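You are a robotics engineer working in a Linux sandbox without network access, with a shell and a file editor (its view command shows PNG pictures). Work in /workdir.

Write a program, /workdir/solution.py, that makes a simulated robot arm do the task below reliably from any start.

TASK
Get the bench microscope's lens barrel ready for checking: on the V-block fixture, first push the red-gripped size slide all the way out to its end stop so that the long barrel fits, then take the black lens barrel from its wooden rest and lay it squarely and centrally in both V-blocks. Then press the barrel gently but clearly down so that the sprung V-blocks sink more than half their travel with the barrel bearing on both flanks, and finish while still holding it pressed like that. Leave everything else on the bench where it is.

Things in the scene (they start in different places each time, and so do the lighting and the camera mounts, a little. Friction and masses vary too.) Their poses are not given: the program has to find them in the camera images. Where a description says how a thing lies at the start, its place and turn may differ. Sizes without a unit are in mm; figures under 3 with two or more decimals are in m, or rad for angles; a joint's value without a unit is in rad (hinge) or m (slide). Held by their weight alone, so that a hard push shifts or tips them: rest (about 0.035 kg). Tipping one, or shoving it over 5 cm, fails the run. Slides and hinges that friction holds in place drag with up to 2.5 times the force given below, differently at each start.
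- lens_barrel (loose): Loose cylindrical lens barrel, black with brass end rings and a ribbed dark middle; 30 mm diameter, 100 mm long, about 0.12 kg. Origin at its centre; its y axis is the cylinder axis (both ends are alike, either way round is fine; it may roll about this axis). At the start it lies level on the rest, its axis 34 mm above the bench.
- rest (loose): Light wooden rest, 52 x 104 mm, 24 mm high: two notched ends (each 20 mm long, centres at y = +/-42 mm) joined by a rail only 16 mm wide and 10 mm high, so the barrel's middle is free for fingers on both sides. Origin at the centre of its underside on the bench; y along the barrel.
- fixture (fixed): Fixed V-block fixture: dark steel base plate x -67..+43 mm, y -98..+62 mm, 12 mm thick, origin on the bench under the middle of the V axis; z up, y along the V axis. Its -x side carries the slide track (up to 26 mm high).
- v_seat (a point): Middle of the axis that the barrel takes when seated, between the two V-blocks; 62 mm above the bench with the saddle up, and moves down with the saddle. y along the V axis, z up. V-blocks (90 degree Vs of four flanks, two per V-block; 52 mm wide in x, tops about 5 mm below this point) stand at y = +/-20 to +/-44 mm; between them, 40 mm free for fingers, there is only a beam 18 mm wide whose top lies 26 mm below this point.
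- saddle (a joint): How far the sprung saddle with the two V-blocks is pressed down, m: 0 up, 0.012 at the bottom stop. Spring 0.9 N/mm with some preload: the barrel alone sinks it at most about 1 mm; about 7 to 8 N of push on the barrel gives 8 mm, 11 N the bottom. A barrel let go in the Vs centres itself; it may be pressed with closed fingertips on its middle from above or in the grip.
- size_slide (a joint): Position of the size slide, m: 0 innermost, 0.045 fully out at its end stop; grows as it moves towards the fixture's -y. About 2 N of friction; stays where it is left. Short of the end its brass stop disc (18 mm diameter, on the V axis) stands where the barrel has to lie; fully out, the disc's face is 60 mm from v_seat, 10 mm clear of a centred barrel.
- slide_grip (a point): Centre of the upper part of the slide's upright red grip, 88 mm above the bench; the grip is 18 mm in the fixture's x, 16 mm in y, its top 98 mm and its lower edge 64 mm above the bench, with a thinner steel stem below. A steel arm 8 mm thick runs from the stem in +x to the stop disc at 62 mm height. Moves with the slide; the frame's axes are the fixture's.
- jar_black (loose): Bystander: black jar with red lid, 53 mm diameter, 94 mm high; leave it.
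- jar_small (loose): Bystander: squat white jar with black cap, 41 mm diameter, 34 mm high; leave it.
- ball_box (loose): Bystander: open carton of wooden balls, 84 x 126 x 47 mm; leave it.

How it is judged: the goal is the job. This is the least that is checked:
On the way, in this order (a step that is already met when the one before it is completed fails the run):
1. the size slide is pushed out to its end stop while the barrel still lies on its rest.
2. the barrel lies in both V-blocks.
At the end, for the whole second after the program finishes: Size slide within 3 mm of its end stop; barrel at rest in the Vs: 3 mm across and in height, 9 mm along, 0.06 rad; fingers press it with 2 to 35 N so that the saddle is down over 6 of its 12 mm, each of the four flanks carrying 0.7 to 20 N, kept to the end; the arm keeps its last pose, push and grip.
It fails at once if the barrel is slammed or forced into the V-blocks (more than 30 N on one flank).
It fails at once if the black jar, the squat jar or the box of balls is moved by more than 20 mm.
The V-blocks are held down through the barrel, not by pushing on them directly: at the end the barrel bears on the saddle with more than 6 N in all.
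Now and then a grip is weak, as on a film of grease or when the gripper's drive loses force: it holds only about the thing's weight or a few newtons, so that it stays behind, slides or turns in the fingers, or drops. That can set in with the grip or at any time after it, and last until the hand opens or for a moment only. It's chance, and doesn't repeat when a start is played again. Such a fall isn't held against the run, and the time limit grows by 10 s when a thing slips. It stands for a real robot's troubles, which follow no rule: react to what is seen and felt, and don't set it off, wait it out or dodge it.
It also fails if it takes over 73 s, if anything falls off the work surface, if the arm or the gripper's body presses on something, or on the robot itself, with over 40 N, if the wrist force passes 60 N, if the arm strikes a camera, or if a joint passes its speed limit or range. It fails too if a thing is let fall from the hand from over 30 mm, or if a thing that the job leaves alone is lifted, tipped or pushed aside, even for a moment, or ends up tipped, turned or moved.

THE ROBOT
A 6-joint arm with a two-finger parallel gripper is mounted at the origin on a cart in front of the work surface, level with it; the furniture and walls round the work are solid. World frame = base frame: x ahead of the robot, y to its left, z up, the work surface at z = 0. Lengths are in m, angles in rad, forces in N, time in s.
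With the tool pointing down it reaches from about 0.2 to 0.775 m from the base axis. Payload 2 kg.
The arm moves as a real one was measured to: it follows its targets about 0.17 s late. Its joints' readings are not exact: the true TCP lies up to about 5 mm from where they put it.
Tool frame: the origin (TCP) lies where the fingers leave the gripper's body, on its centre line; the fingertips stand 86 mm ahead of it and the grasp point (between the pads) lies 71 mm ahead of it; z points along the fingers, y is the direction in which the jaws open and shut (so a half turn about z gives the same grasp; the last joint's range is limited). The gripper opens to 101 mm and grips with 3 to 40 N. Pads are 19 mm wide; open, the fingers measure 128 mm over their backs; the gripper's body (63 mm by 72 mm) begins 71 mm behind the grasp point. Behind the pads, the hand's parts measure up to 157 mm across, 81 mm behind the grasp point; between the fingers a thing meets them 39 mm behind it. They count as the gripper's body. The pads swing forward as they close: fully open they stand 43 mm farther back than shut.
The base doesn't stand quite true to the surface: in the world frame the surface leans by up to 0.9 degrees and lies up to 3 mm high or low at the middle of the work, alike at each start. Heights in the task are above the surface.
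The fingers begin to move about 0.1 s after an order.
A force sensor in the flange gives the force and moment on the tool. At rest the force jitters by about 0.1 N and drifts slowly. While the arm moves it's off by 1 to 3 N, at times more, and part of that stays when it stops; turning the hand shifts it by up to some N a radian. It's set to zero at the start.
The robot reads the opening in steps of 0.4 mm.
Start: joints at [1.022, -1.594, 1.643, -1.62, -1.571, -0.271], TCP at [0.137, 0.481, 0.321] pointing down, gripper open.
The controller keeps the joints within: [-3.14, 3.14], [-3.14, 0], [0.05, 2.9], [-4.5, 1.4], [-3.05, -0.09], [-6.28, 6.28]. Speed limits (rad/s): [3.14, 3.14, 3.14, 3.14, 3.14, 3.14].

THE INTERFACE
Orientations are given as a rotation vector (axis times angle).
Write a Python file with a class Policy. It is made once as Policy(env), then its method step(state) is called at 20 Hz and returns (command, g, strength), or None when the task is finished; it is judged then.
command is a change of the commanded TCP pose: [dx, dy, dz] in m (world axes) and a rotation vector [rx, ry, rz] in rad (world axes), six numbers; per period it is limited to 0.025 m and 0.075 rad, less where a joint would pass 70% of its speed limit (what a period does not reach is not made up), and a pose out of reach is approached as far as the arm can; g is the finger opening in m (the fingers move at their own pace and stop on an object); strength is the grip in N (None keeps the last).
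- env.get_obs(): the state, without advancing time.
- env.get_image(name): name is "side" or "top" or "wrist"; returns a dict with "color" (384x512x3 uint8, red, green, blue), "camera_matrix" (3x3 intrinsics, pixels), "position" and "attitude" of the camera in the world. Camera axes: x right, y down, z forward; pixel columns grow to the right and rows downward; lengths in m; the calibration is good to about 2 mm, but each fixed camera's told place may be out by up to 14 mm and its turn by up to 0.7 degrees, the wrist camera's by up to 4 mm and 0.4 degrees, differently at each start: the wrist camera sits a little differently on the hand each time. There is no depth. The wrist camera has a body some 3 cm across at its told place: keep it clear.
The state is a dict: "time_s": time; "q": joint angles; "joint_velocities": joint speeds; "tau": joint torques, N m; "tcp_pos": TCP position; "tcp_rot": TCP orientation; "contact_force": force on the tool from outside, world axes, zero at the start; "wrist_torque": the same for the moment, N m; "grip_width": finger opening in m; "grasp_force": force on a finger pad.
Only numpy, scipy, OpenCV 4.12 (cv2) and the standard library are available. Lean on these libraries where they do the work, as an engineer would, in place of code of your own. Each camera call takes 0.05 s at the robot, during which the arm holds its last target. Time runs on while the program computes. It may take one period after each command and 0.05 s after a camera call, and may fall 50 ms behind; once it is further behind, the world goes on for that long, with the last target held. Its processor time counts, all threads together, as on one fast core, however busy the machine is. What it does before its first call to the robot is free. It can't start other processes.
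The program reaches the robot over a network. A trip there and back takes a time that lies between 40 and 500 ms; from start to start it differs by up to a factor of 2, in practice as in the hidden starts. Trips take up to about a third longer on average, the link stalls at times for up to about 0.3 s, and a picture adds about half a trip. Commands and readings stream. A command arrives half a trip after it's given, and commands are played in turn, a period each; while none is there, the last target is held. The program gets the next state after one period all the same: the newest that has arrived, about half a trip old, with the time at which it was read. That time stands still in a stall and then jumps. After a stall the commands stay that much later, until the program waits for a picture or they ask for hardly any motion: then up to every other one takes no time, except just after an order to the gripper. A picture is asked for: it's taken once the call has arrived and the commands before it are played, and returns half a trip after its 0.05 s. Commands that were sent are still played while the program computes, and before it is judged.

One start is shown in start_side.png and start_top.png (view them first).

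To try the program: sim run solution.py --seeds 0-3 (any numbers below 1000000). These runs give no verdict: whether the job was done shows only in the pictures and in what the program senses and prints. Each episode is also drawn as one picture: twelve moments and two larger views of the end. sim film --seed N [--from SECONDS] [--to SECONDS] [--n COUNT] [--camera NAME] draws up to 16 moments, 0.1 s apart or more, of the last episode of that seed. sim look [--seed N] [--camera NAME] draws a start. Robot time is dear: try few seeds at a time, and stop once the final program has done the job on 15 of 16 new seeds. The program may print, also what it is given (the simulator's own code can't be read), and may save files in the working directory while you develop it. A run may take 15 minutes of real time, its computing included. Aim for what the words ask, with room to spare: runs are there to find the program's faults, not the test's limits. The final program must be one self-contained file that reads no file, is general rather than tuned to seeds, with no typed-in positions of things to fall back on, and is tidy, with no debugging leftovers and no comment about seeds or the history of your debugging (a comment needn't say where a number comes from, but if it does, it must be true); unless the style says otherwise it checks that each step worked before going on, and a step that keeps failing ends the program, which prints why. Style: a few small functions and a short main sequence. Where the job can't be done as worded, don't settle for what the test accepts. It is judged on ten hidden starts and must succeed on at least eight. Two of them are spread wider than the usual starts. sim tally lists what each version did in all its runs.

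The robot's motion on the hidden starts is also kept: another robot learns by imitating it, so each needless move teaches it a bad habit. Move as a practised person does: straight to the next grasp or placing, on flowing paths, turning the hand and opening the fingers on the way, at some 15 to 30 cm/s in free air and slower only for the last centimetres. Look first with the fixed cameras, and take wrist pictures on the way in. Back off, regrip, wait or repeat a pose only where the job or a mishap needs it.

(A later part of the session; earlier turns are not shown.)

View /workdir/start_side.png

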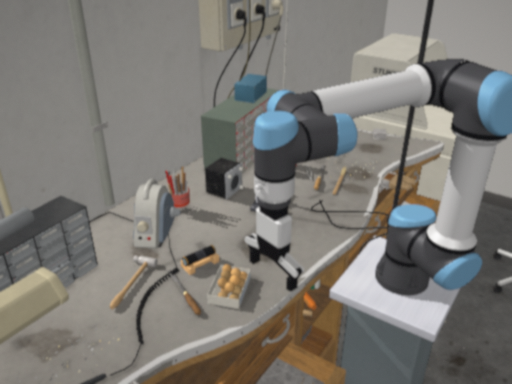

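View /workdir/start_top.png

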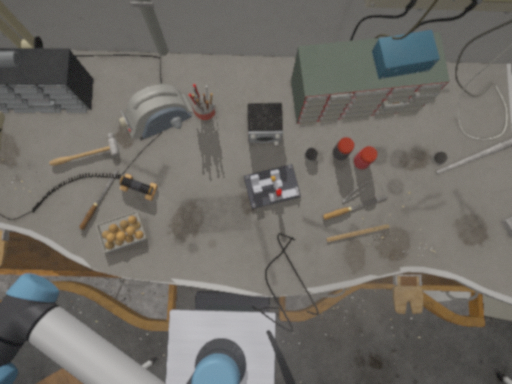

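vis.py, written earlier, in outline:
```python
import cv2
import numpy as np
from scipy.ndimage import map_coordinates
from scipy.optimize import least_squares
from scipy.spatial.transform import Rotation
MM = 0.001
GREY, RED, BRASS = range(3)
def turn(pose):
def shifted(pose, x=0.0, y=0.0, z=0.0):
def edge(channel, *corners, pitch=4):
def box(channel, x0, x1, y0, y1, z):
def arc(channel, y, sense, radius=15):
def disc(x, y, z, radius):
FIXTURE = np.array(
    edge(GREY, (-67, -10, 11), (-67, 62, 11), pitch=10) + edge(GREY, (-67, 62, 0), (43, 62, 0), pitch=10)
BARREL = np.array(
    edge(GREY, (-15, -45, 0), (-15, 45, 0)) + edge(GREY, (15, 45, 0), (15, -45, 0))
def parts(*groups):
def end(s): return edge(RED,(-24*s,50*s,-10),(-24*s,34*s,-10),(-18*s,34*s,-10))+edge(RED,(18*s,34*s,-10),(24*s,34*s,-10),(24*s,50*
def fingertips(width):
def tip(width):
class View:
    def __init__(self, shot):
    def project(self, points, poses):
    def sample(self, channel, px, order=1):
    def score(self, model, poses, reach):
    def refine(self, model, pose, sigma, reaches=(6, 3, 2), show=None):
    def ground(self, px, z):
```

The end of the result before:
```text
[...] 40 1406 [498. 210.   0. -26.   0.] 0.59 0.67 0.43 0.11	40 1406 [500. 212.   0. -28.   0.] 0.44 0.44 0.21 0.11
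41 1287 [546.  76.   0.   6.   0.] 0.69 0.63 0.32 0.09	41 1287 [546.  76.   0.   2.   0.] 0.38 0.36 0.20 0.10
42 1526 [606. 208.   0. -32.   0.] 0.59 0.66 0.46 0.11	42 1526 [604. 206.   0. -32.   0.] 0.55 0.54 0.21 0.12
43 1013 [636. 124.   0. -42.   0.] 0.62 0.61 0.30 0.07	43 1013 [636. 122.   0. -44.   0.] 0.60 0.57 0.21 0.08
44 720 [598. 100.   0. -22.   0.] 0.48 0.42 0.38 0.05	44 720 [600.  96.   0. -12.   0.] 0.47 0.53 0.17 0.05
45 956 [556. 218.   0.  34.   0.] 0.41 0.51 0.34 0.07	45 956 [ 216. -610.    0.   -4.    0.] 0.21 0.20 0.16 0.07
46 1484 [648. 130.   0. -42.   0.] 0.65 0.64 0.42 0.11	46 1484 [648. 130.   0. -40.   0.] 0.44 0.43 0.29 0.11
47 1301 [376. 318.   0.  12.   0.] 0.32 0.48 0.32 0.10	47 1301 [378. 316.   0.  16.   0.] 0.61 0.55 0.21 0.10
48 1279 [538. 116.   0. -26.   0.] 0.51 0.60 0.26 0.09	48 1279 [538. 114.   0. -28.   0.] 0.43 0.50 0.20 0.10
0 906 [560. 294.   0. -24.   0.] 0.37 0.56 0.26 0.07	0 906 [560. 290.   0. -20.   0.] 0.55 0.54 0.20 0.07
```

```bash
cd /workdir; cat > t4.py <<'E'
import pickle,time,glob,sys,os
from vis import *
np.set_printoptions(precision=2,suppress=True,linewidth=170)
top=pickle.load(open('data/p0_top.pkl','rb'))
def spot(v,z,rest):
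    cell=.003
    x,y=np.meshgrid(np.arange(.1,.87,cell),np.arange(-.75,.75,cell),indexing='ij')
    px=v.project(np.c_[x.ravel(),y.ravel(),np.full(x.size,z)],np.zeros(5)).reshape(*x.shape,2).astype(np.float32)
    flat=cv2.remap(np.dstack([v.planes[GREY],1.5*(v.planes[RED]+v.planes[BRASS])]),px,None,cv2.INTER_LINEAR,borderValue=(120,20))
    a,b=np.meshgrid(*[np.arange(-21,22)*3.]*2,indexing='ij')
    best=[]
    for yaw in np.radians(np.arange(-90,90,7.5)):
        u,w=np.abs(a*np.cos(yaw)+b*np.sin(yaw)),np.abs(b*np.cos(yaw)-a*np.sin(yaw))
        t=np.full((43,43,2),(120,20),np.float32)
        if rest: t[(u<26)&(w>32)&(w<52)]=(140,130)
        t[(u<15)&(w<50)]=(35,0); t[(u<15)&(w>46)&(w<50)]=(130,170)
        best.append(cv2.matchTemplate(flat,cv2.GaussianBlur(t,(0,0),1),cv2.TM_CCOEFF_NORMED))
    s=np.array(best); x,y=x[21:-21,21:-21],y[21:-21,21:-21]
    r=np.hypot(x,y); s[:,(r<.22)|(r>.8)]=0
    k,i,j=np.unravel_index(s.argmax(),s.shape)
    return np.array([x[i,j],y[i,j],z,np.radians(-90+7.5*k),0]),s.max(),s[:,np.hypot(x-x[i,j],y-y[i,j])>.07].max()
if __name__=='__main__':
  for i in list(range(1,7))+list(range(9,49))+[0]:
    img=cv2.imread(f'pics/look_{i}.png' if i else 'start_top.png'); v=View({**top,'color':img[...,::-1]})
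    for rest in (1,0):
        t=time.process_time(); b,s,s2=spot(v,.034,rest); print(i,b*[1000,1000,0,57.3,0],'%.2f %.2f %.2f'%(s,s2,time.process_time()-t),end='\t')
    print()
E
python3 t4.py
```

```text
1 [502.  201.    0.   -7.5   0. ] 0.83 0.52 0.63	1 [502.  204.    0.   -7.5   0. ] 0.76 0.64 0.63	
2 [463.  192.    0.   22.5   0. ] 0.87 0.60 0.64	2 [589.  231.    0.   67.5   0. ] 0.72 0.70 0.62	
3 [490. 309.   0. -15.   0.] 0.82 0.60 0.62	3 [490. 312.   0. -15.   0.] 0.75 0.72 0.62	
4 [532.  129.    0.  -52.5   0. ] 0.87 0.54 0.62	4 [532.  129.    0.  -52.5   0. ] 0.73 0.68 0.63	
5 [427. 216.   0.   0.   0.] 0.85 0.60 0.64	5 [427. 219.   0.   0.   0.] 0.79 0.72 0.64	
6 [469.  222.    0.  -37.5   0. ] 0.85 0.53 0.64	6 [472.  225.    0.  -37.5   0. ] 0.83 0.67 0.64	
9 [535. 273.   0.  15.   0.] 0.89 0.51 0.64	9 [535. 276.   0.  15.   0.] 0.80 0.65 0.63	
10 [526. 288.   0.  30.   0.] 0.90 0.55 0.63	10 [526. 288.   0.  30.   0.] 0.80 0.67 0.64	
11 [649.  108.    0.  -22.5   0. ] 0.89 0.61 0.62	11 [649.  111.    0.  -22.5   0. ] 0.86 0.72 0.63	
12 [598. 219.   0.  45.   0.] 0.86 0.52 0.64	12 [598. 219.   0.  45.   0.] 0.77 0.62 0.63	
13 [607.  135.    0.   37.5   0. ] 0.92 0.54 0.63	13 [607.  138.    0.   37.5   0. ] 0.77 0.68 0.63	
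14 [484. 225.   0. -30.   0.] 0.85 0.52 0.64	14 [484. 228.   0. -30.   0.] 0.73 0.61 0.63	
15 [550.  261.    0.  -22.5   0. ] 0.86 0.54 0.64	15 [553.  267.    0.  -22.5   0. ] 0.77 0.65 0.63	
16 [490.  144.    0.  -37.5   0. ] 0.81 0.53 0.64	16 [577. 378.   0.   0.   0.] 0.67 0.66 0.64	
17 [598. 237.   0.  30.   0.] 0.89 0.52 0.64	17 [598. 237.   0.  30.   0.] 0.76 0.66 0.63	
18 [535.  261.    0.   -7.5   0. ] 0.84 0.51 0.63	18 [535.  270.    0.   -7.5   0. ] 0.79 0.63 0.63	
19 [649.  93.   0.  15.   0.] 0.90 0.57 0.65	19 [646.  93.   0.  15.   0.] 0.83 0.68 0.64	
20 [601.  258.    0.    7.5   0. ] 0.89 0.52 0.65	20 [601.  258.    0.    7.5   0. ] 0.74 0.64 0.65	
21 [598.  213.    0.   -7.5   0. ] 0.86 0.54 0.64	21 [598. 216.   0. -15.   0.] 0.76 0.66 0.64	
22 [484. 276.   0.  15.   0.] 0.87 0.53 0.64	22 [484. 279.   0.  15.   0.] 0.74 0.63 0.63	
23 [505.  195.    0.   37.5   0. ] 0.77 0.53 0.64	23 [508.  198.    0.   37.5   0. ] 0.69 0.67 0.63	
24 [469.  240.    0.   -7.5   0. ] 0.87 0.58 0.63	24 [469. 243.   0. -15.   0.] 0.75 0.68 0.64	
25 [430.  126.    0.    7.5   0. ] 0.83 0.60 0.63	25 [430. 129.   0.  15.   0.] 0.74 0.72 0.63	
26 [601.  270.    0.   -7.5   0. ] 0.86 0.59 0.64	26 [601.  273.    0.   -7.5   0. ] 0.77 0.65 0.66	
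27 [592.  243.    0.  -37.5   0. ] 0.80 0.52 0.64	27 [598.  249.    0.  -37.5   0. ] 0.80 0.65 0.63	
28 [430.  156.    0.    7.5   0. ] 0.76 0.60 0.63	28 [ 628.   -231.      0.     75.01    0.  ] 0.72 0.71 0.63	
29 [511.  294.    0.  -22.5   0. ] 0.86 0.54 0.63	29 [514.  297.    0.  -22.5   0. ] 0.72 0.64 0.63	
30 [532. 300.   0. -15.   0.] 0.83 0.52 0.63	30 [532. 306.   0. -15.   0.] 0.77 0.62 0.64	
31 [433.  129.    0.   22.5   0. ] 0.85 0.59 0.64	31 [430.  132.    0.   22.5   0. ] 0.72 0.71 0.63	
32 [355. 252.   0.  30.   0.] 0.91 0.57 0.63	32 [355. 252.   0.  30.   0.] 0.78 0.66 0.63	
33 [625.  216.    0.   -7.5   0. ] 0.84 0.54 0.63	33 [622. 219.   0. -15.   0.] 0.74 0.67 0.64	
34 [583.  276.    0.   -7.5   0. ] 0.86 0.58 0.64	34 [583.  279.    0.   -7.5   0. ] 0.77 0.69 0.63	
35 [436. 159.   0.   0.   0.] 0.83 0.58 0.64	35 [433.  162.    0.   -7.5   0. ] 0.74 0.70 0.64	
36 [487.  141.    0.  -22.5   0. ] 0.82 0.51 0.64	36 [490.  144.    0.  -22.5   0. ] 0.74 0.63 0.63	
37 [433. 192.   0.  45.   0.] 0.84 0.61 0.64	37 [583.  219.    0.   67.5   0. ] 0.72 0.72 0.64	
38 [499.  171.    0.    7.5   0. ] 0.81 0.55 0.64	38 [499.  177.    0.    7.5   0. ] 0.70 0.67 0.63	
39 [517.   99.    0.   -7.5   0. ] 0.85 0.52 0.64	39 [517.   99.    0.   -7.5   0. ] 0.75 0.64 0.64	
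40 [499. 213.   0. -30.   0.] 0.88 0.53 0.63	40 [499. 213.   0. -30.   0.] 0.78 0.64 0.63	
41 [544.  75.   0.   0.   0.] 0.86 0.59 0.64	41 [544.   78.    0.    7.5   0. ] 0.76 0.71 0.63	
42 [604. 207.   0. -30.   0.] 0.86 0.57 0.63	42 [607. 210.   0. -30.   0.] 0.79 0.67 0.64	
43 [634. 120.   0. -45.   0.] 0.84 0.53 0.65	43 [640. 126.   0. -45.   0.] 0.75 0.63 0.64	
44 [598.  99.   0. -15.   0.] 0.89 0.59 0.64	44 [601. 102.   0. -15.   0.] 0.80 0.71 0.65	
45 [556. 219.   0.  30.   0.] 0.85 0.51 0.64	45 [556. 219.   0.  30.   0.] 0.75 0.62 0.64	
46 [649.  132.    0.  -37.5   0. ] 0.89 0.61 0.64	46 [649.  132.    0.  -37.5   0. ] 0.83 0.72 0.64	
47 [379. 315.   0.  15.   0.] 0.82 0.60 0.63	47 [568.  204.    0.   67.5   0. ] 0.74 0.71 0.63	
48 [538. 117.   0. -30.   0.] 0.83 0.53 0.62	48 [538. 120.   0. -30.   0.] 0.73 0.62 0.64	
0 [559.  291.    0.  -22.5   0. ] 0.77 0.63 0.63	0 [ 637.   -243.      0.    -90.01    0.  ] 0.75 0.62 0.63
```

```bash
cd /workdir; for s in $(seq 0 29); do sim look --seed $s --camera wrist >/dev/null; done; cat > t5.py <<'E'
import pickle
from vis import *
np.set_printoptions(precision=2,suppress=True,linewidth=170)
log,pics=pickle.load(open('data/p1.pkl','rb'))
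st=pics[1]['st']; Rt=Rotation.from_rotvec(st['tcp_rot']).as_matrix(); h=np.r_[st['tcp_pos'],np.arctan2(Rt[1,1],Rt[0,1]),0]
D=[];T=[]
for i in range(49,79):
    img=cv2.imread(f'pics/look_{i}.png'); v=View({**pics[1],'color':img[...,::-1]})
    m=parts(fingertips(.10085))
    g=spread(h,*[np.arange(-.006,.0061,.001)]*3,0,0); 
    p,q=v.refine(m,h,[.004,.004,.004,0,0],(14,6,3,2)); d=turn(h).inv().apply(p[:3]-h[:3])*1000; D.append(d); print(i-49,d,round(q,2))
    for u in v.project(m[:,:3],p): img[int(u[1]+.5),int(u[0]+.5)]=(0,255,0)
    T.append(img[225:300,10:420])
print(np.mean(D,0),np.std(D,0))
cv2.imwrite('m.png',(255*(np.vstack([np.hstack(T[i:i+3]) for i in range(0,30,3)])/255)**.7).astype(np.uint8))
top=View(pics[0]); side=View(pickle.load(open('data/p0_side.pkl','rb')))
cv2.imwrite('m2.png',np.hstack([cv2.resize(pics[0]['color'][60:180,110:300,::-1],None,fx=4,fy=4),cv2.resize(pics[9]['color'][130:290,100:260,::-1],None,fx=3,fy=3)]))
E
python3 t5.py
```

View /workdir/m.png

View /workdir/m2.png

```text
0 [ 0.83 -0.6   2.86] 0.96
1 [-3.   -0.34  2.22] 0.86
2 [ 0.38 -1.67  1.12] 0.96
3 [-0.24  1.88  3.06] 1.0
4 [-0.29  1.22 -1.78] 0.71
5 [ 0.71  3.88 -0.72] 0.93
6 [0.88 1.49 4.26] 1.0
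7 [-1.38  1.    2.24] 0.89
8 [-1.57  0.68  2.18] 0.86
9 [1.31 1.39 2.24] 1.0
10 [-2.81 -1.24 -0.03] 1.0
11 [ 1.01 -2.08  0.27] 0.96
12 [-0.61  3.06  3.74] 1.0
13 [1.73 1.23 2.75] 0.96
14 [ 0.59 -0.29  2.27] 1.0
15 [-3.94  2.26  3.64] 1.0
16 [-0.9  -0.47  3.62] 0.96
17 [-0.81  4.11  3.47] 0.96
18 [ 0.37 -0.55  4.38] 1.0
19 [-2.29  0.77  1.44] 0.79
20 [-0.19  1.46  2.81] 1.0
21 [-0.07  2.56  2.07] 1.0
22 [ 0.31 -0.08  0.36] 0.96
23 [0.19 0.9  4.64] 1.0
24 [-3.33  3.94 -0.21] 0.71
25 [-2.83 -0.23  2.05] 0.96
26 [-1.1  -1.57  2.84] 1.0
27 [ 2.14  1.17 -0.23] 1.0
28 [-1.96  2.83 -0.47] 0.96
29 [ 0.02 -0.21  3.64] 0.75
[-0.56  0.88  2.02] [1.55 1.66 1.67]
```

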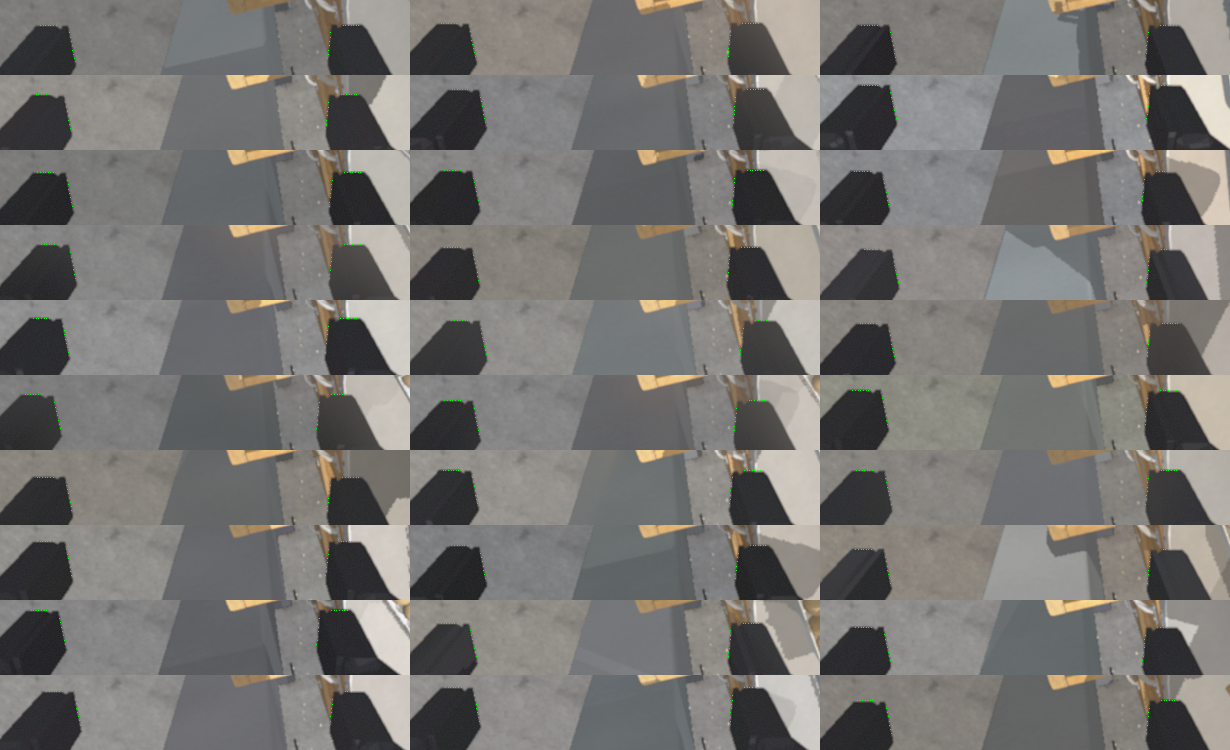

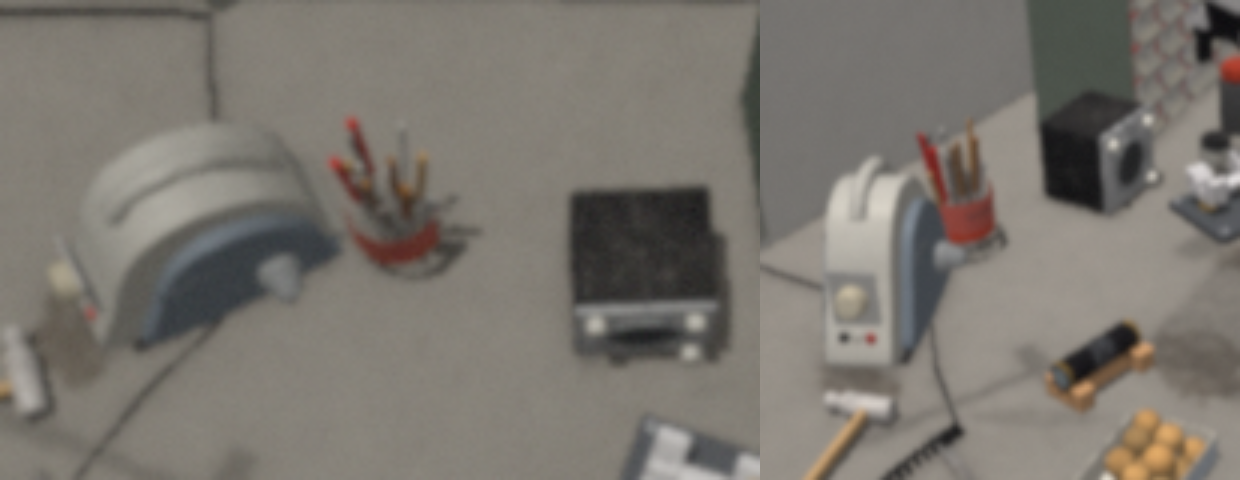

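```bash
cd /workdir; cat > t6.py <<'E'
import pickle
from vis import *
np.set_printoptions(precision=3,suppress=True,linewidth=170)
log,pics=pickle.load(open('data/p1.pkl','rb'))
top=View(pics[0]); side=View(pics[9]); Z=np.zeros(5)
for n,a,b in (('handle',(215,165),(865,165)),('knob',(283,285),(958,257)),('pen',(352,122),(922,135)),('box',(710,302),(1148,105)),('corner',(140,347),(905,360))):
    a=np.array(a)/4+(110,60); b=(np.array(b)-(760,0))/3+(100,130)
    r=least_squares(lambda X:np.r_[top.project(X[None],Z)[0]-a,side.project(X[None],Z)[0]-b],[.7,.1,.1]); print(n,r.x,r.fun)
E
python3 t6.py
cat > solution.py <<'E'
"""Push the fixture's size slide out, lay the lens barrel in the V-blocks and hold it pressed down.

A pose is (x, y, z, yaw, pitch) of a frame with z up and y along the barrel or the V axis. The hand's
frame stands at the TCP, its jaws open along x and the wrist camera is on its +y side.
"""
import cv2
import numpy as np
from scipy.integrate import cumulative_trapezoid
from scipy.interpolate import BSpline
from scipy.ndimage import map_coordinates
from scipy.optimize import least_squares
from scipy.spatial.transform import Rotation

MM = 0.001
PERIOD = 0.05
ORIGIN = np.zeros(5)
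TOOL_DOWN = Rotation.from_matrix([[0, 1, 0], [1, 0, 0], [0, 0, -1]])
RADIUS = 0.015                # of the barrel
ON_REST, SEAT = 0.034, 0.062  # heights of the barrel's axis
GRIP_X, GRIP_IN, GRIP_OUT = -0.048, -0.023, -0.068  # centre of the red grip in the fixture's frame
SPRING = 900.0                # of the saddle, N/m
PRESS = 8.6                   # N
GREY, RED, BRASS = range(3)


class Failure(Exception):
    """A step of the job keeps failing."""


# ---------------------------------------------------------------- geometry

def turn(pose):
    return Rotation.from_euler("ZX", np.asarray(pose)[..., 3:5])


def shifted(pose, x=0.0, y=0.0, z=0.0):
    """The pose moved along its own axes."""
    return np.concatenate([pose[..., :3] + turn(pose).apply([x, y, z]), pose[..., 3:]], axis=-1)


def raised(pose, z):
    return pose + [0, 0, z, 0, 0]


def seen_from(frame, pose):
    return np.r_[turn(frame).inv().apply(pose[:3] - frame[:3]), pose[3:] - frame[3:]]


def hand_pose(state):
    rotation = Rotation.from_rotvec(state["tcp_rot"]) * TOOL_DOWN.inv()
    return np.r_[state["tcp_pos"], rotation.as_euler("ZXY")[:2]]


def spread(centres, *axes):
    """All poses that differ from one of the centres by a point of the grid."""
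    grid = np.stack(np.meshgrid(*axes), -1).reshape(-1, 5)
    return (np.atleast_2d(centres)[:, None] + grid).reshape(-1, 5)


def finger_length(width):
    """From the TCP to the fingertips, which swing back on an arc as they open."""
    return 0.031 + 0.055 * np.sqrt(1 - (0.058 + width / 0.11) ** 2)


# ---------------------------------------------------------------- edge models (mm)

def edge(channel, *corners, spacing=4):
    """Rows (point, tangent, channel) along a polyline. Seen from above, the channel is higher on its left."""
    rows = []
    for a, b in zip(np.array(corners[:-1], float), np.array(corners[1:], float)):
        length = np.linalg.norm(b - a)
        n = int(np.ceil(length / spacing))
        rows += [[*(a + (b - a) * (i + 0.5) / n) * MM, *(b - a) / length, channel] for i in range(n)]
    return rows


def brass_rim(y, side, radius=15, x=0, z=0):
    """Edge over the top of a cylinder along y, with brass towards side * y."""
    return edge(BRASS, *[(x + radius * np.sin(a), y, z + radius * np.cos(a)) for a in side * np.linspace(-1, 1, 9)])


def screw(x, y):
    return edge(GREY, *[(x + 5 * np.cos(a), y + 5 * np.sin(a), 15) for a in np.linspace(0, 2 * np.pi, 9)])


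def model(*parts):
    """Edge rows numbered by part; a match has to show every part."""
    return np.array([[*row, i] for i, rows in enumerate(parts) for row in rows])


def fingertips(width):
    x, z = width / 2 / MM, -finger_length(width) / MM
    return model(edge(GREY, (-x - 11, 9.5, z), (-x - 4, 9.5, z), spacing=1) + edge(GREY, (-x, 7, z), (-x, -7, z), spacing=2),
                 edge(GREY, (x + 4, 9.5, z), (x + 11, 9.5, z), spacing=1) + edge(GREY, (x, -7, z), (x, 7, z), spacing=2))


FIXTURE = model(
    edge(GREY, (-67, -10, 11), (-67, 62, 11), spacing=10) + edge(GREY, (-67, 62, 0), (43, 62, 0), spacing=10)
    + edge(GREY, (43, 62, 11), (43, -98, 11), (-30, -98, 11), spacing=10)
    + edge(GREY, (-26, 44, 57), (-26, 20, 57), (-17, 20, 57)) + edge(GREY, (17, 20, 57), (26, 20, 57), (26, 44, 57))
    + edge(GREY, (-26, -20, 57), (-26, -44, 57)) + edge(GREY, (17, -44, 57), (26, -44, 57), (26, -20, 57))
    + edge(GREY, (-9, 16, 36), (-9, -16, 36)) + edge(GREY, (9, -16, 36), (9, 16, 36))
    + screw(-58, 52.5) + screw(34, 52.5) + screw(34, -88.5))
SLIDE = model(edge(RED, (-5, -6.3, 98), (5, -6.3, 98), spacing=1) + edge(RED, (5, 6.1, 64), (-5, 6.1, 64), spacing=1)
              + brass_rim(-2, 1, radius=9, x=48, z=62))
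BARREL_SIDES = edge(GREY, (-15, -45, 0), (-15, 45, 0)), edge(GREY, (15, 45, 0), (15, -45, 0))
BARREL_ENDS = brass_rim(46, 1) + brass_rim(49, -1), brass_rim(-46, -1) + brass_rim(-49, 1)
BARREL = model(*BARREL_SIDES, *BARREL_ENDS)
HELD_BARREL = model(*BARREL_SIDES, BARREL_ENDS[0])  # the hand hides the far end


# ---------------------------------------------------------------- vision

class View:
    """One picture and the camera it was taken with."""

    def __init__(self, shot, position, rotation):
        r, g, b = cv2.split(shot["color"].astype(np.float32))
        self.planes = np.stack([(r + g + b) / 3, r - g, g - b])
        self.position = np.asarray(position)
        self.matrix = shot["camera_matrix"] @ rotation.as_matrix().T

    def project(self, points, poses=ORIGIN):
        p = points @ (self.matrix @ turn(poses).as_matrix()).swapaxes(-1, -2)
        p += ((poses[..., :3] - self.position) @ self.matrix.T)[..., None, :]
        return p[..., :2] / p[..., 2:]

    def unproject(self, pixels, z):
        rays = np.c_[pixels, np.ones(len(pixels))] @ np.linalg.inv(self.matrix).T
        return self.position + rays * (z - self.position[2]) / rays[:, 2:]

    def sample(self, channel, pixels, order):
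        where = [np.broadcast_to(channel, pixels.shape[:-1]), pixels[..., 1], pixels[..., 0]]
        return map_coordinates(self.planes, where, order=order, mode="nearest")

    def best(self, edges, poses, blur=0.003):
        """The pose whose edges show the clearest contrast, and that contrast (0 to 1)."""
        left = np.cross([0, 0, 1], edges[:, 3:6])
        high, low = (self.sample(edges[:, 6], self.project(edges[:, :3] + d * left, poses), 0) for d in (0.0015, -blur))
        contrast = np.tanh((high - low) / 25)
        by_part = np.stack([contrast[:, edges[:, 7] == part].mean(1) for part in np.unique(edges[:, 7])])
        score = (by_part.mean(0) + by_part.min(0)) / 2
        return poses[score.argmax()], score.max()

    def refine(self, edges, pose, freedom, reaches=(6, 3, 2)):
        """Fit the pose to the picture's edges; also gives the share of the model that lies on one."""
        x = np.zeros(5)
        for reach in reaches:
            pixels = self.project(edges[:, :3], pose + x * freedom)
            tangent = self.project(edges[:, :3] + MM * edges[:, 3:6], pose + x * freedom) - pixels
            normal = tangent[:, ::-1] * [1, -1] / np.linalg.norm(tangent, axis=1, keepdims=True)
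            steps = np.arange(-reach - 1, reach + 1.1, 0.25)
            profile = self.sample(edges[:, 6], pixels + steps[:, None, None] * normal, 1)
            rise, steps = profile[8:] - profile[:-8], steps[4:-4]
            near_peak = np.abs(steps[:, None] - steps[rise.argmax(0)]) <= 1.5
            weight = np.maximum(rise - 0.7 * rise.max(0), 0) * near_peak + 1e-9
            found = pixels + normal * (steps @ weight / weight.sum(0))[:, None]
            seen = rise.max(0) > 6

            def miss(x):
                return ((self.project(edges[:, :3], pose + x * freedom) - found) * normal).sum(1)[seen]

            x = least_squares(lambda x: np.r_[2 * miss(x), x / 2], x, max_nfev=15,
                              loss="soft_l1" if reach > 3 else "cauchy").x
        return pose + x * freedom, np.sum(np.abs(miss(x)) < 1) / len(edges)

    def locate(self, edges, guess, span):
        """Search within +/- span of the guess, then refine."""
        axes = [step * np.arange(-(s // step), s // step + 1) for s, step in zip(span, (0.003, 0.003, 0.012, 0.05, 0.15))]
        pose, _ = self.best(edges[::2], spread(guess, *axes))
        return self.refine(edges, pose, np.minimum(span, (0.01, 0.01, 0.01, 0.1, 0.1)))


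def spot_fixture(view):
    """Try the fixture's model round every red spot, as if that were the slide's grip."""
    red = view.planes[RED] > 0.9 * view.planes[GREY] + 10
    spots = view.unproject(cv2.connectedComponentsWithStats(red.astype(np.uint8))[3][1:], 0.09)
    spots = spots[np.hypot(spots[:, 0], spots[:, 1]) < 0.8]
    if not len(spots):
        raise Failure("the top camera shows no red grip")
    grips = spread(np.pad(spots[:, :2], ((0, 0), (0, 3))), 0, 0, 0, np.radians(np.arange(-180, 180, 8)), 0)
    poses = np.vstack([shifted(grips, -GRIP_X, -y) for y in np.linspace(GRIP_IN, GRIP_OUT, 7)])
    pose, _ = view.best(FIXTURE[::2], poses, 0.006)
    near = np.linspace(-1, 1, 7)
    pose, score = view.best(FIXTURE, spread(pose, 0.006 * near, 0.006 * near, 0, 0.1 * near, 0), 0.005)
    if score < 0.3:
        raise Failure("the top camera does not show the fixture")
    return pose


def spot_barrels(view, z, with_rest, count):
    """The places within reach that look most like the barrel, matched in a plan view of grey and warmth."""
    cell, half = 0.004, 16
    x, y = np.meshgrid(np.arange(0.1, 0.85, cell), np.arange(-0.7, 0.7, cell), indexing="ij")
    pixels = view.project(np.stack([x, y, np.full_like(x, z)], -1)).astype(np.float32)
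    colours = np.dstack([view.planes[GREY], 1.5 * (view.planes[RED] + view.planes[BRASS])])
    plan = cv2.remap(colours, pixels, None, cv2.INTER_LINEAR, borderMode=cv2.BORDER_REPLICATE)
    a, b = np.mgrid[-half:half + 1, -half:half + 1] * cell / MM
    yaws, scores = np.radians(np.arange(-90, 90, 10)), []
    for yaw in yaws:
        across, along = np.abs(a * np.cos(yaw) + b * np.sin(yaw)), np.abs(b * np.cos(yaw) - a * np.sin(yaw))
        template = np.full((*a.shape, 2), (120, 20), np.float32)
        if with_rest:
            template[(across < 26) & (along > 32) & (along < 52)] = 140, 130
        template[(across < 15) & (along < 50)] = 130, 170
        template[(across < 15) & (along < 46)] = 35, 0
        scores.append(cv2.matchTemplate(plan, cv2.GaussianBlur(template, (0, 0), 0.8), cv2.TM_CCOEFF_NORMED))
    x, y = x[half:-half, half:-half], y[half:-half, half:-half]
    score = np.max(scores, 0) * (np.hypot(x, y) > 0.22) * (np.hypot(x, y) < 0.78)
    yaw, poses = yaws[np.argmax(scores, 0)], []
    for _ in range(count):
        at = np.unravel_index(score.argmax(), score.shape)
        poses.append(np.array([x[at], y[at], z, yaw[at], 0]))
        score[np.hypot(x - x[at], y - y[at]) < 0.03] = 0
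    return poses


# ---------------------------------------------------------------- the robot

class Robot:
    """The commanded pose and the senses. Its motions are generators of one command per period."""

    def __init__(self, env):
        self.env = env
        self.state = env.get_obs()
        self.pose = hand_pose(self.state)
        self.width = self.state["grip_width"]
        self.forces = [self.state["contact_force"]] * 3
        self.mount = None

    def sense(self, state):
        self.state = state
        self.forces = self.forces[1:] + [state["contact_force"]]

    @property
    def force(self):
        return np.mean(self.forces, 0)

    @property
    def actual(self):
        return hand_pose(self.state)

    def calibrate(self):
        """With the arm at rest, find from the fingertips where the wrist camera really sits on the hand."""
        shot = self.env.get_image("wrist")
        to_hand = turn(self.pose).inv()
        told = to_hand.apply(shot["position"] - self.pose[:3])
        rotation = to_hand * Rotation.from_rotvec(shot["attitude"])
        tips, match = View(shot, told, rotation).refine(
            fingertips(self.width), ORIGIN, np.array([0.004, 0.004, 0.004, 0, 0]), (14, 6, 3, 2))
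        self.mount = told, rotation, -tips[:3] * (match > 0.5)

    def look(self, name="wrist"):
        shot = self.env.get_image(name)
        position, rotation = shot["position"], Rotation.from_rotvec(shot["attitude"])
        if name == "wrist":
            position = position + (rotation * self.mount[1].inv()).apply(self.mount[2])
        return View(shot, position, rotation)

    def look_in_hand(self):
        told, rotation, error = self.mount
        return View(self.env.get_image("wrist"), told + error, rotation)

    def command(self, pose):
        change = np.r_[pose[:3] - self.pose[:3], (turn(pose) * turn(self.pose).inv()).as_rotvec()]
        self.pose = pose
        return change

    def move(self, *corners, speed=0.3, gently=(0.0, 0.0), stop=lambda: False):
        """Follow the corners, rounded off, the last gently[0] m at gently[1] m/s. False if stopped early."""
        points = np.array([self.pose, *corners])
        degree = min(2, len(corners))
        knots = np.pad(np.linspace(0, 1, len(points) - degree + 1), degree, "edge")
        path = BSpline(knots, points, degree)(np.linspace(0, 1, 400))
        s = np.r_[0, np.cumsum(np.linalg.norm(np.diff(path, axis=0) * [1, 1, 1, 0.25, 0.25], axis=1))]
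        acceleration = 0.7
        squared = np.minimum(2 * acceleration * np.minimum(s, s[-1] - s), speed ** 2)
        if gently[0]:
            squared = np.minimum(squared, gently[1] ** 2 + 2 * acceleration * np.maximum(s[-1] - gently[0] - s, 0))
        times = cumulative_trapezoid(1 / np.maximum(np.sqrt(squared), 0.005), s, initial=0)
        for t in np.linspace(0, times[-1], int(times[-1] / PERIOD) + 2)[1:]:
            if stop():
                return False
            yield self.command(np.array([np.interp(t, times, column) for column in path.T]))
        return True

    def wait(self, seconds, until=lambda: False):
        for _ in range(round(seconds / PERIOD)):
            if until():
                return True
            yield np.zeros(6)
        return False

    def settle(self, stop=lambda: False):
        """Wait until the readings show the arm at its target. False if stopped before."""
        yield from self.wait(1.5, lambda: stop() or np.linalg.norm((self.actual - self.pose)[:3]) < 0.001)
        return not stop()


# ---------------------------------------------------------------- the job

def survey_fixture(robot, guess):
    """Fly over the fixture and measure it and how far out its slide stands."""
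    for _ in range(3):
        yield from robot.move(shifted(guess, -0.035, 0, 0.22))
        view = robot.look()
        fixture, match = view.locate(FIXTURE, guess, (0.04, 0.04, 0.008, 0.16, 0.005))
        if match > 0.45:
            grips = np.array([shifted(fixture, GRIP_X, y) for y in np.arange(GRIP_OUT - 0.003, GRIP_IN + 0.004, MM)])
            grip, score = view.best(SLIDE, grips)
            print("DBG fixture", fixture * 1000, match, "grip", seen_from(fixture, grip)[1], score)
            return fixture, seen_from(fixture, grip)[1] if score > 0.3 else GRIP_IN
        guess = guess + [0, -0.01, 0, 0, 0]
    raise Failure("the wrist camera does not show the fixture")


def push_slide(robot, fixture, grip_y):
    """Push the red grip with the side of the shut fingers until the end stop is felt."""
    def behind(y, up=0.0):
        return shifted(fixture, GRIP_X, y + 0.008 + 0.0095, 0.078 + finger_length(0) + up)

    def resistance():
        return (robot.state["contact_force"] - zero) @ turn(fixture).apply([0, 1, 0])

    zero = robot.force
    robot.width = 0.0
    yield from robot.move(behind(grip_y + 0.02, 0.03), behind(grip_y + 0.02), behind(grip_y + 0.004), behind(GRIP_OUT + 0.004),
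                          speed=0.15, gently=(grip_y - GRIP_OUT + 0.004, 0.05), stop=lambda: resistance() > 12)
    yield from robot.move(behind(GRIP_OUT - 0.006), speed=0.005, stop=lambda: resistance() > 9)
    yield from robot.wait(0.6)
    print("DBG slide", seen_from(behind(GRIP_OUT), robot.actual) * 1000, resistance())
    return behind(GRIP_OUT + 0.015), behind(GRIP_OUT + 0.015, 0.05)


def holding(robot):
    return abs(robot.state["grip_width"] - 2 * RADIUS) < 0.002 and robot.state["grasp_force"] > 1


def job(robot):
    top = robot.look("top")
    robot.calibrate()
    guess = spot_fixture(top)
    barrel, = spot_barrels(top, ON_REST, True, 1)
    print("DBG top", guess * 1000, barrel * 1000, robot.mount)
    fixture, grip_y = yield from survey_fixture(robot, guess)
    barrel[:3] += (fixture - guess)[:3]
    way_out = yield from push_slide(robot, fixture, grip_y)
    yield from robot.move(*way_out)
    robot.width = 0.05
    yield from robot.move(shifted(barrel, 0, 0, 0.17))
    barrel, match = robot.look().locate(BARREL, barrel, (0.025, 0.025, 0.008, 0.21, 0.005))
    print("DBG barrel", barrel * 1000, match)
    grasp = shifted(barrel, z=finger_length(0.03) - 0.015)
    yield from robot.move(raised(grasp, 0.05), grasp, gently=(0.02, 0.06))
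    robot.width = 0.0
    yield from robot.wait(2, lambda: holding(robot))
    hover = shifted(fixture, z=SEAT + 0.068 + 0.035)
    yield from robot.move(raised(grasp, 0.065), hover)
    held, match = robot.look_in_hand().locate(HELD_BARREL, raised(ORIGIN, -0.068), (0.002, 0.015, 0.013, 0.01, 0.31))
    print("DBG held", held * 1000, match)
    hand = np.r_[shifted(fixture, z=SEAT - 0.001)[:3], fixture[3:] - held[3:]]
    hand = shifted(hand, *-held[:3])
    yield from robot.move(hand, gently=(0.015, 0.03))
    yield from robot.settle()
    robot.width = 0.044
    yield from robot.wait(0.25)
    above = shifted(fixture, z=SEAT + RADIUS + 0.086 + 0.008)
    yield from robot.move(above)
    barrel, match = robot.look().locate(BARREL, shifted(fixture, z=SEAT), (0.007, 0.02, 0.008, 0.1, 0.005))
    print("DBG seated", seen_from(fixture, barrel) * 1000, match)
    robot.width = 0.0
    yield from robot.wait(1.5, lambda: robot.state["grip_width"] < 0.002)
    zero = robot.force
    for _ in range(60):
        push = robot.state["contact_force"][2] - zero[2]
        z = robot.actual[2] - (PRESS - push) / SPRING
        yield robot.command(raised(robot.pose, np.clip(0.5 * (z - robot.pose[2]), -0.0015, 0.0015)))
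    print("DBG press", seen_from(above, robot.actual) * 1000, robot.force - zero)


class Policy:
    def __init__(self, env):
        self.robot = Robot(env)
        self.job = job(self.robot)

    def step(self, state):
        self.robot.sense(state)
        try:
            return next(self.job), self.robot.width, 25.0
        except StopIteration:
            return None
        except Failure as reason:
            print("Giving up:", reason)
            return None
E
cat > hooks.txt <<'E'


import pickle, os
np.set_printoptions(precision=2, suppress=True, linewidth=170)
_P = Policy
class _Env:
    def __init__(s, env): s.env = env; s.pics = []
    def get_obs(s): return s.env.get_obs()
    def get_image(s, n):
        im = s.env.get_image(n); s.pics.append({**im, 'name': n, 'st': s.env.get_obs()}); return im
class Policy(_P):
    def __init__(s, env):
        s.e = _Env(env); s.log = []; super().__init__(s.e)
    def step(s, st):
        try: r = super().step(st)
        except Exception:
            s.save(); raise
        s.log.append((st, s.robot.pose.copy(), s.robot.width))
        if r is None: s.save()
        return r
    def save(s):
        n = len(os.listdir('data')); name = f'data/run_{n}_{int(s.e.pics[0]["position"][0]*1e6)}.pkl'
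        pickle.dump((s.log, s.e.pics, s.robot.mount), open(name, 'wb')); print('saved', name)
E
cat solution.py hooks.txt > dev.py; sim run dev.py --seeds 0
```

```text
handle [0.79  0.199 0.137] [-0.223 -0.348  0.429  0.155]
knob [0.728 0.159 0.024] [ 1.665  2.714 -3.222 -0.964]
pen [0.822 0.097 0.121] [ 1.439  2.272 -2.927 -1.   ]
box [ 0.7   -0.168  0.072] [ 0.914  1.596 -2.202 -0.463]
corner [ 0.694  0.282 -0.027] [ 1.356  2.194 -2.407 -0.745]
seed 0: ran (20.58 s, 0.15 s of it while the program computed)
  peaks (forces smoothed over 0.04 s; joint_speed as a share of its limit): {'wrist_N': 15.62, 'joint_speed': 0.25}
  printed:
    DBG top [ 574.69 -156.97    0.   -349.07    0.  ] [ 500.    200.     34.   -174.53    0.  ] (array([0.02, 0.09, 0.09]), Rotation.from_matrix(array([[ 1.  ,  0.  ,  0.  ],
                                [ 0.  , -0.92, -0.39],
                                [ 0.  ,  0.39, -0.92]])), array([-0.,  0., -0.]))
    DBG fixture [ 569.52 -156.25   -0.15 -348.23    1.37] 0.9396551724137931 grip -0.041999999999999996 0.9784457
    DBG slide [ 0.22 -1.66  0.24  1.32  3.69] 16.120688694435664
    DBG barrel [ 491.8   204.97   33.1  -156.72   -1.83] 0.9102564102564102
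    DBG held [ -0.4    0.05 -70.99  -4.5   30.72] 0.5967741935483871
    DBG seated [ 0.02 -0.28 62.71  0.87 -3.12] 0.9487179487179487
    DBG press [  0.15  -0.01 -12.24   0.06  -0.16] [-2.32  0.31  8.12]
    saved data/run_4_266658.pkl
seed 0 drawn, picture: /workdir/pics/film_3_0.png
1 run
```

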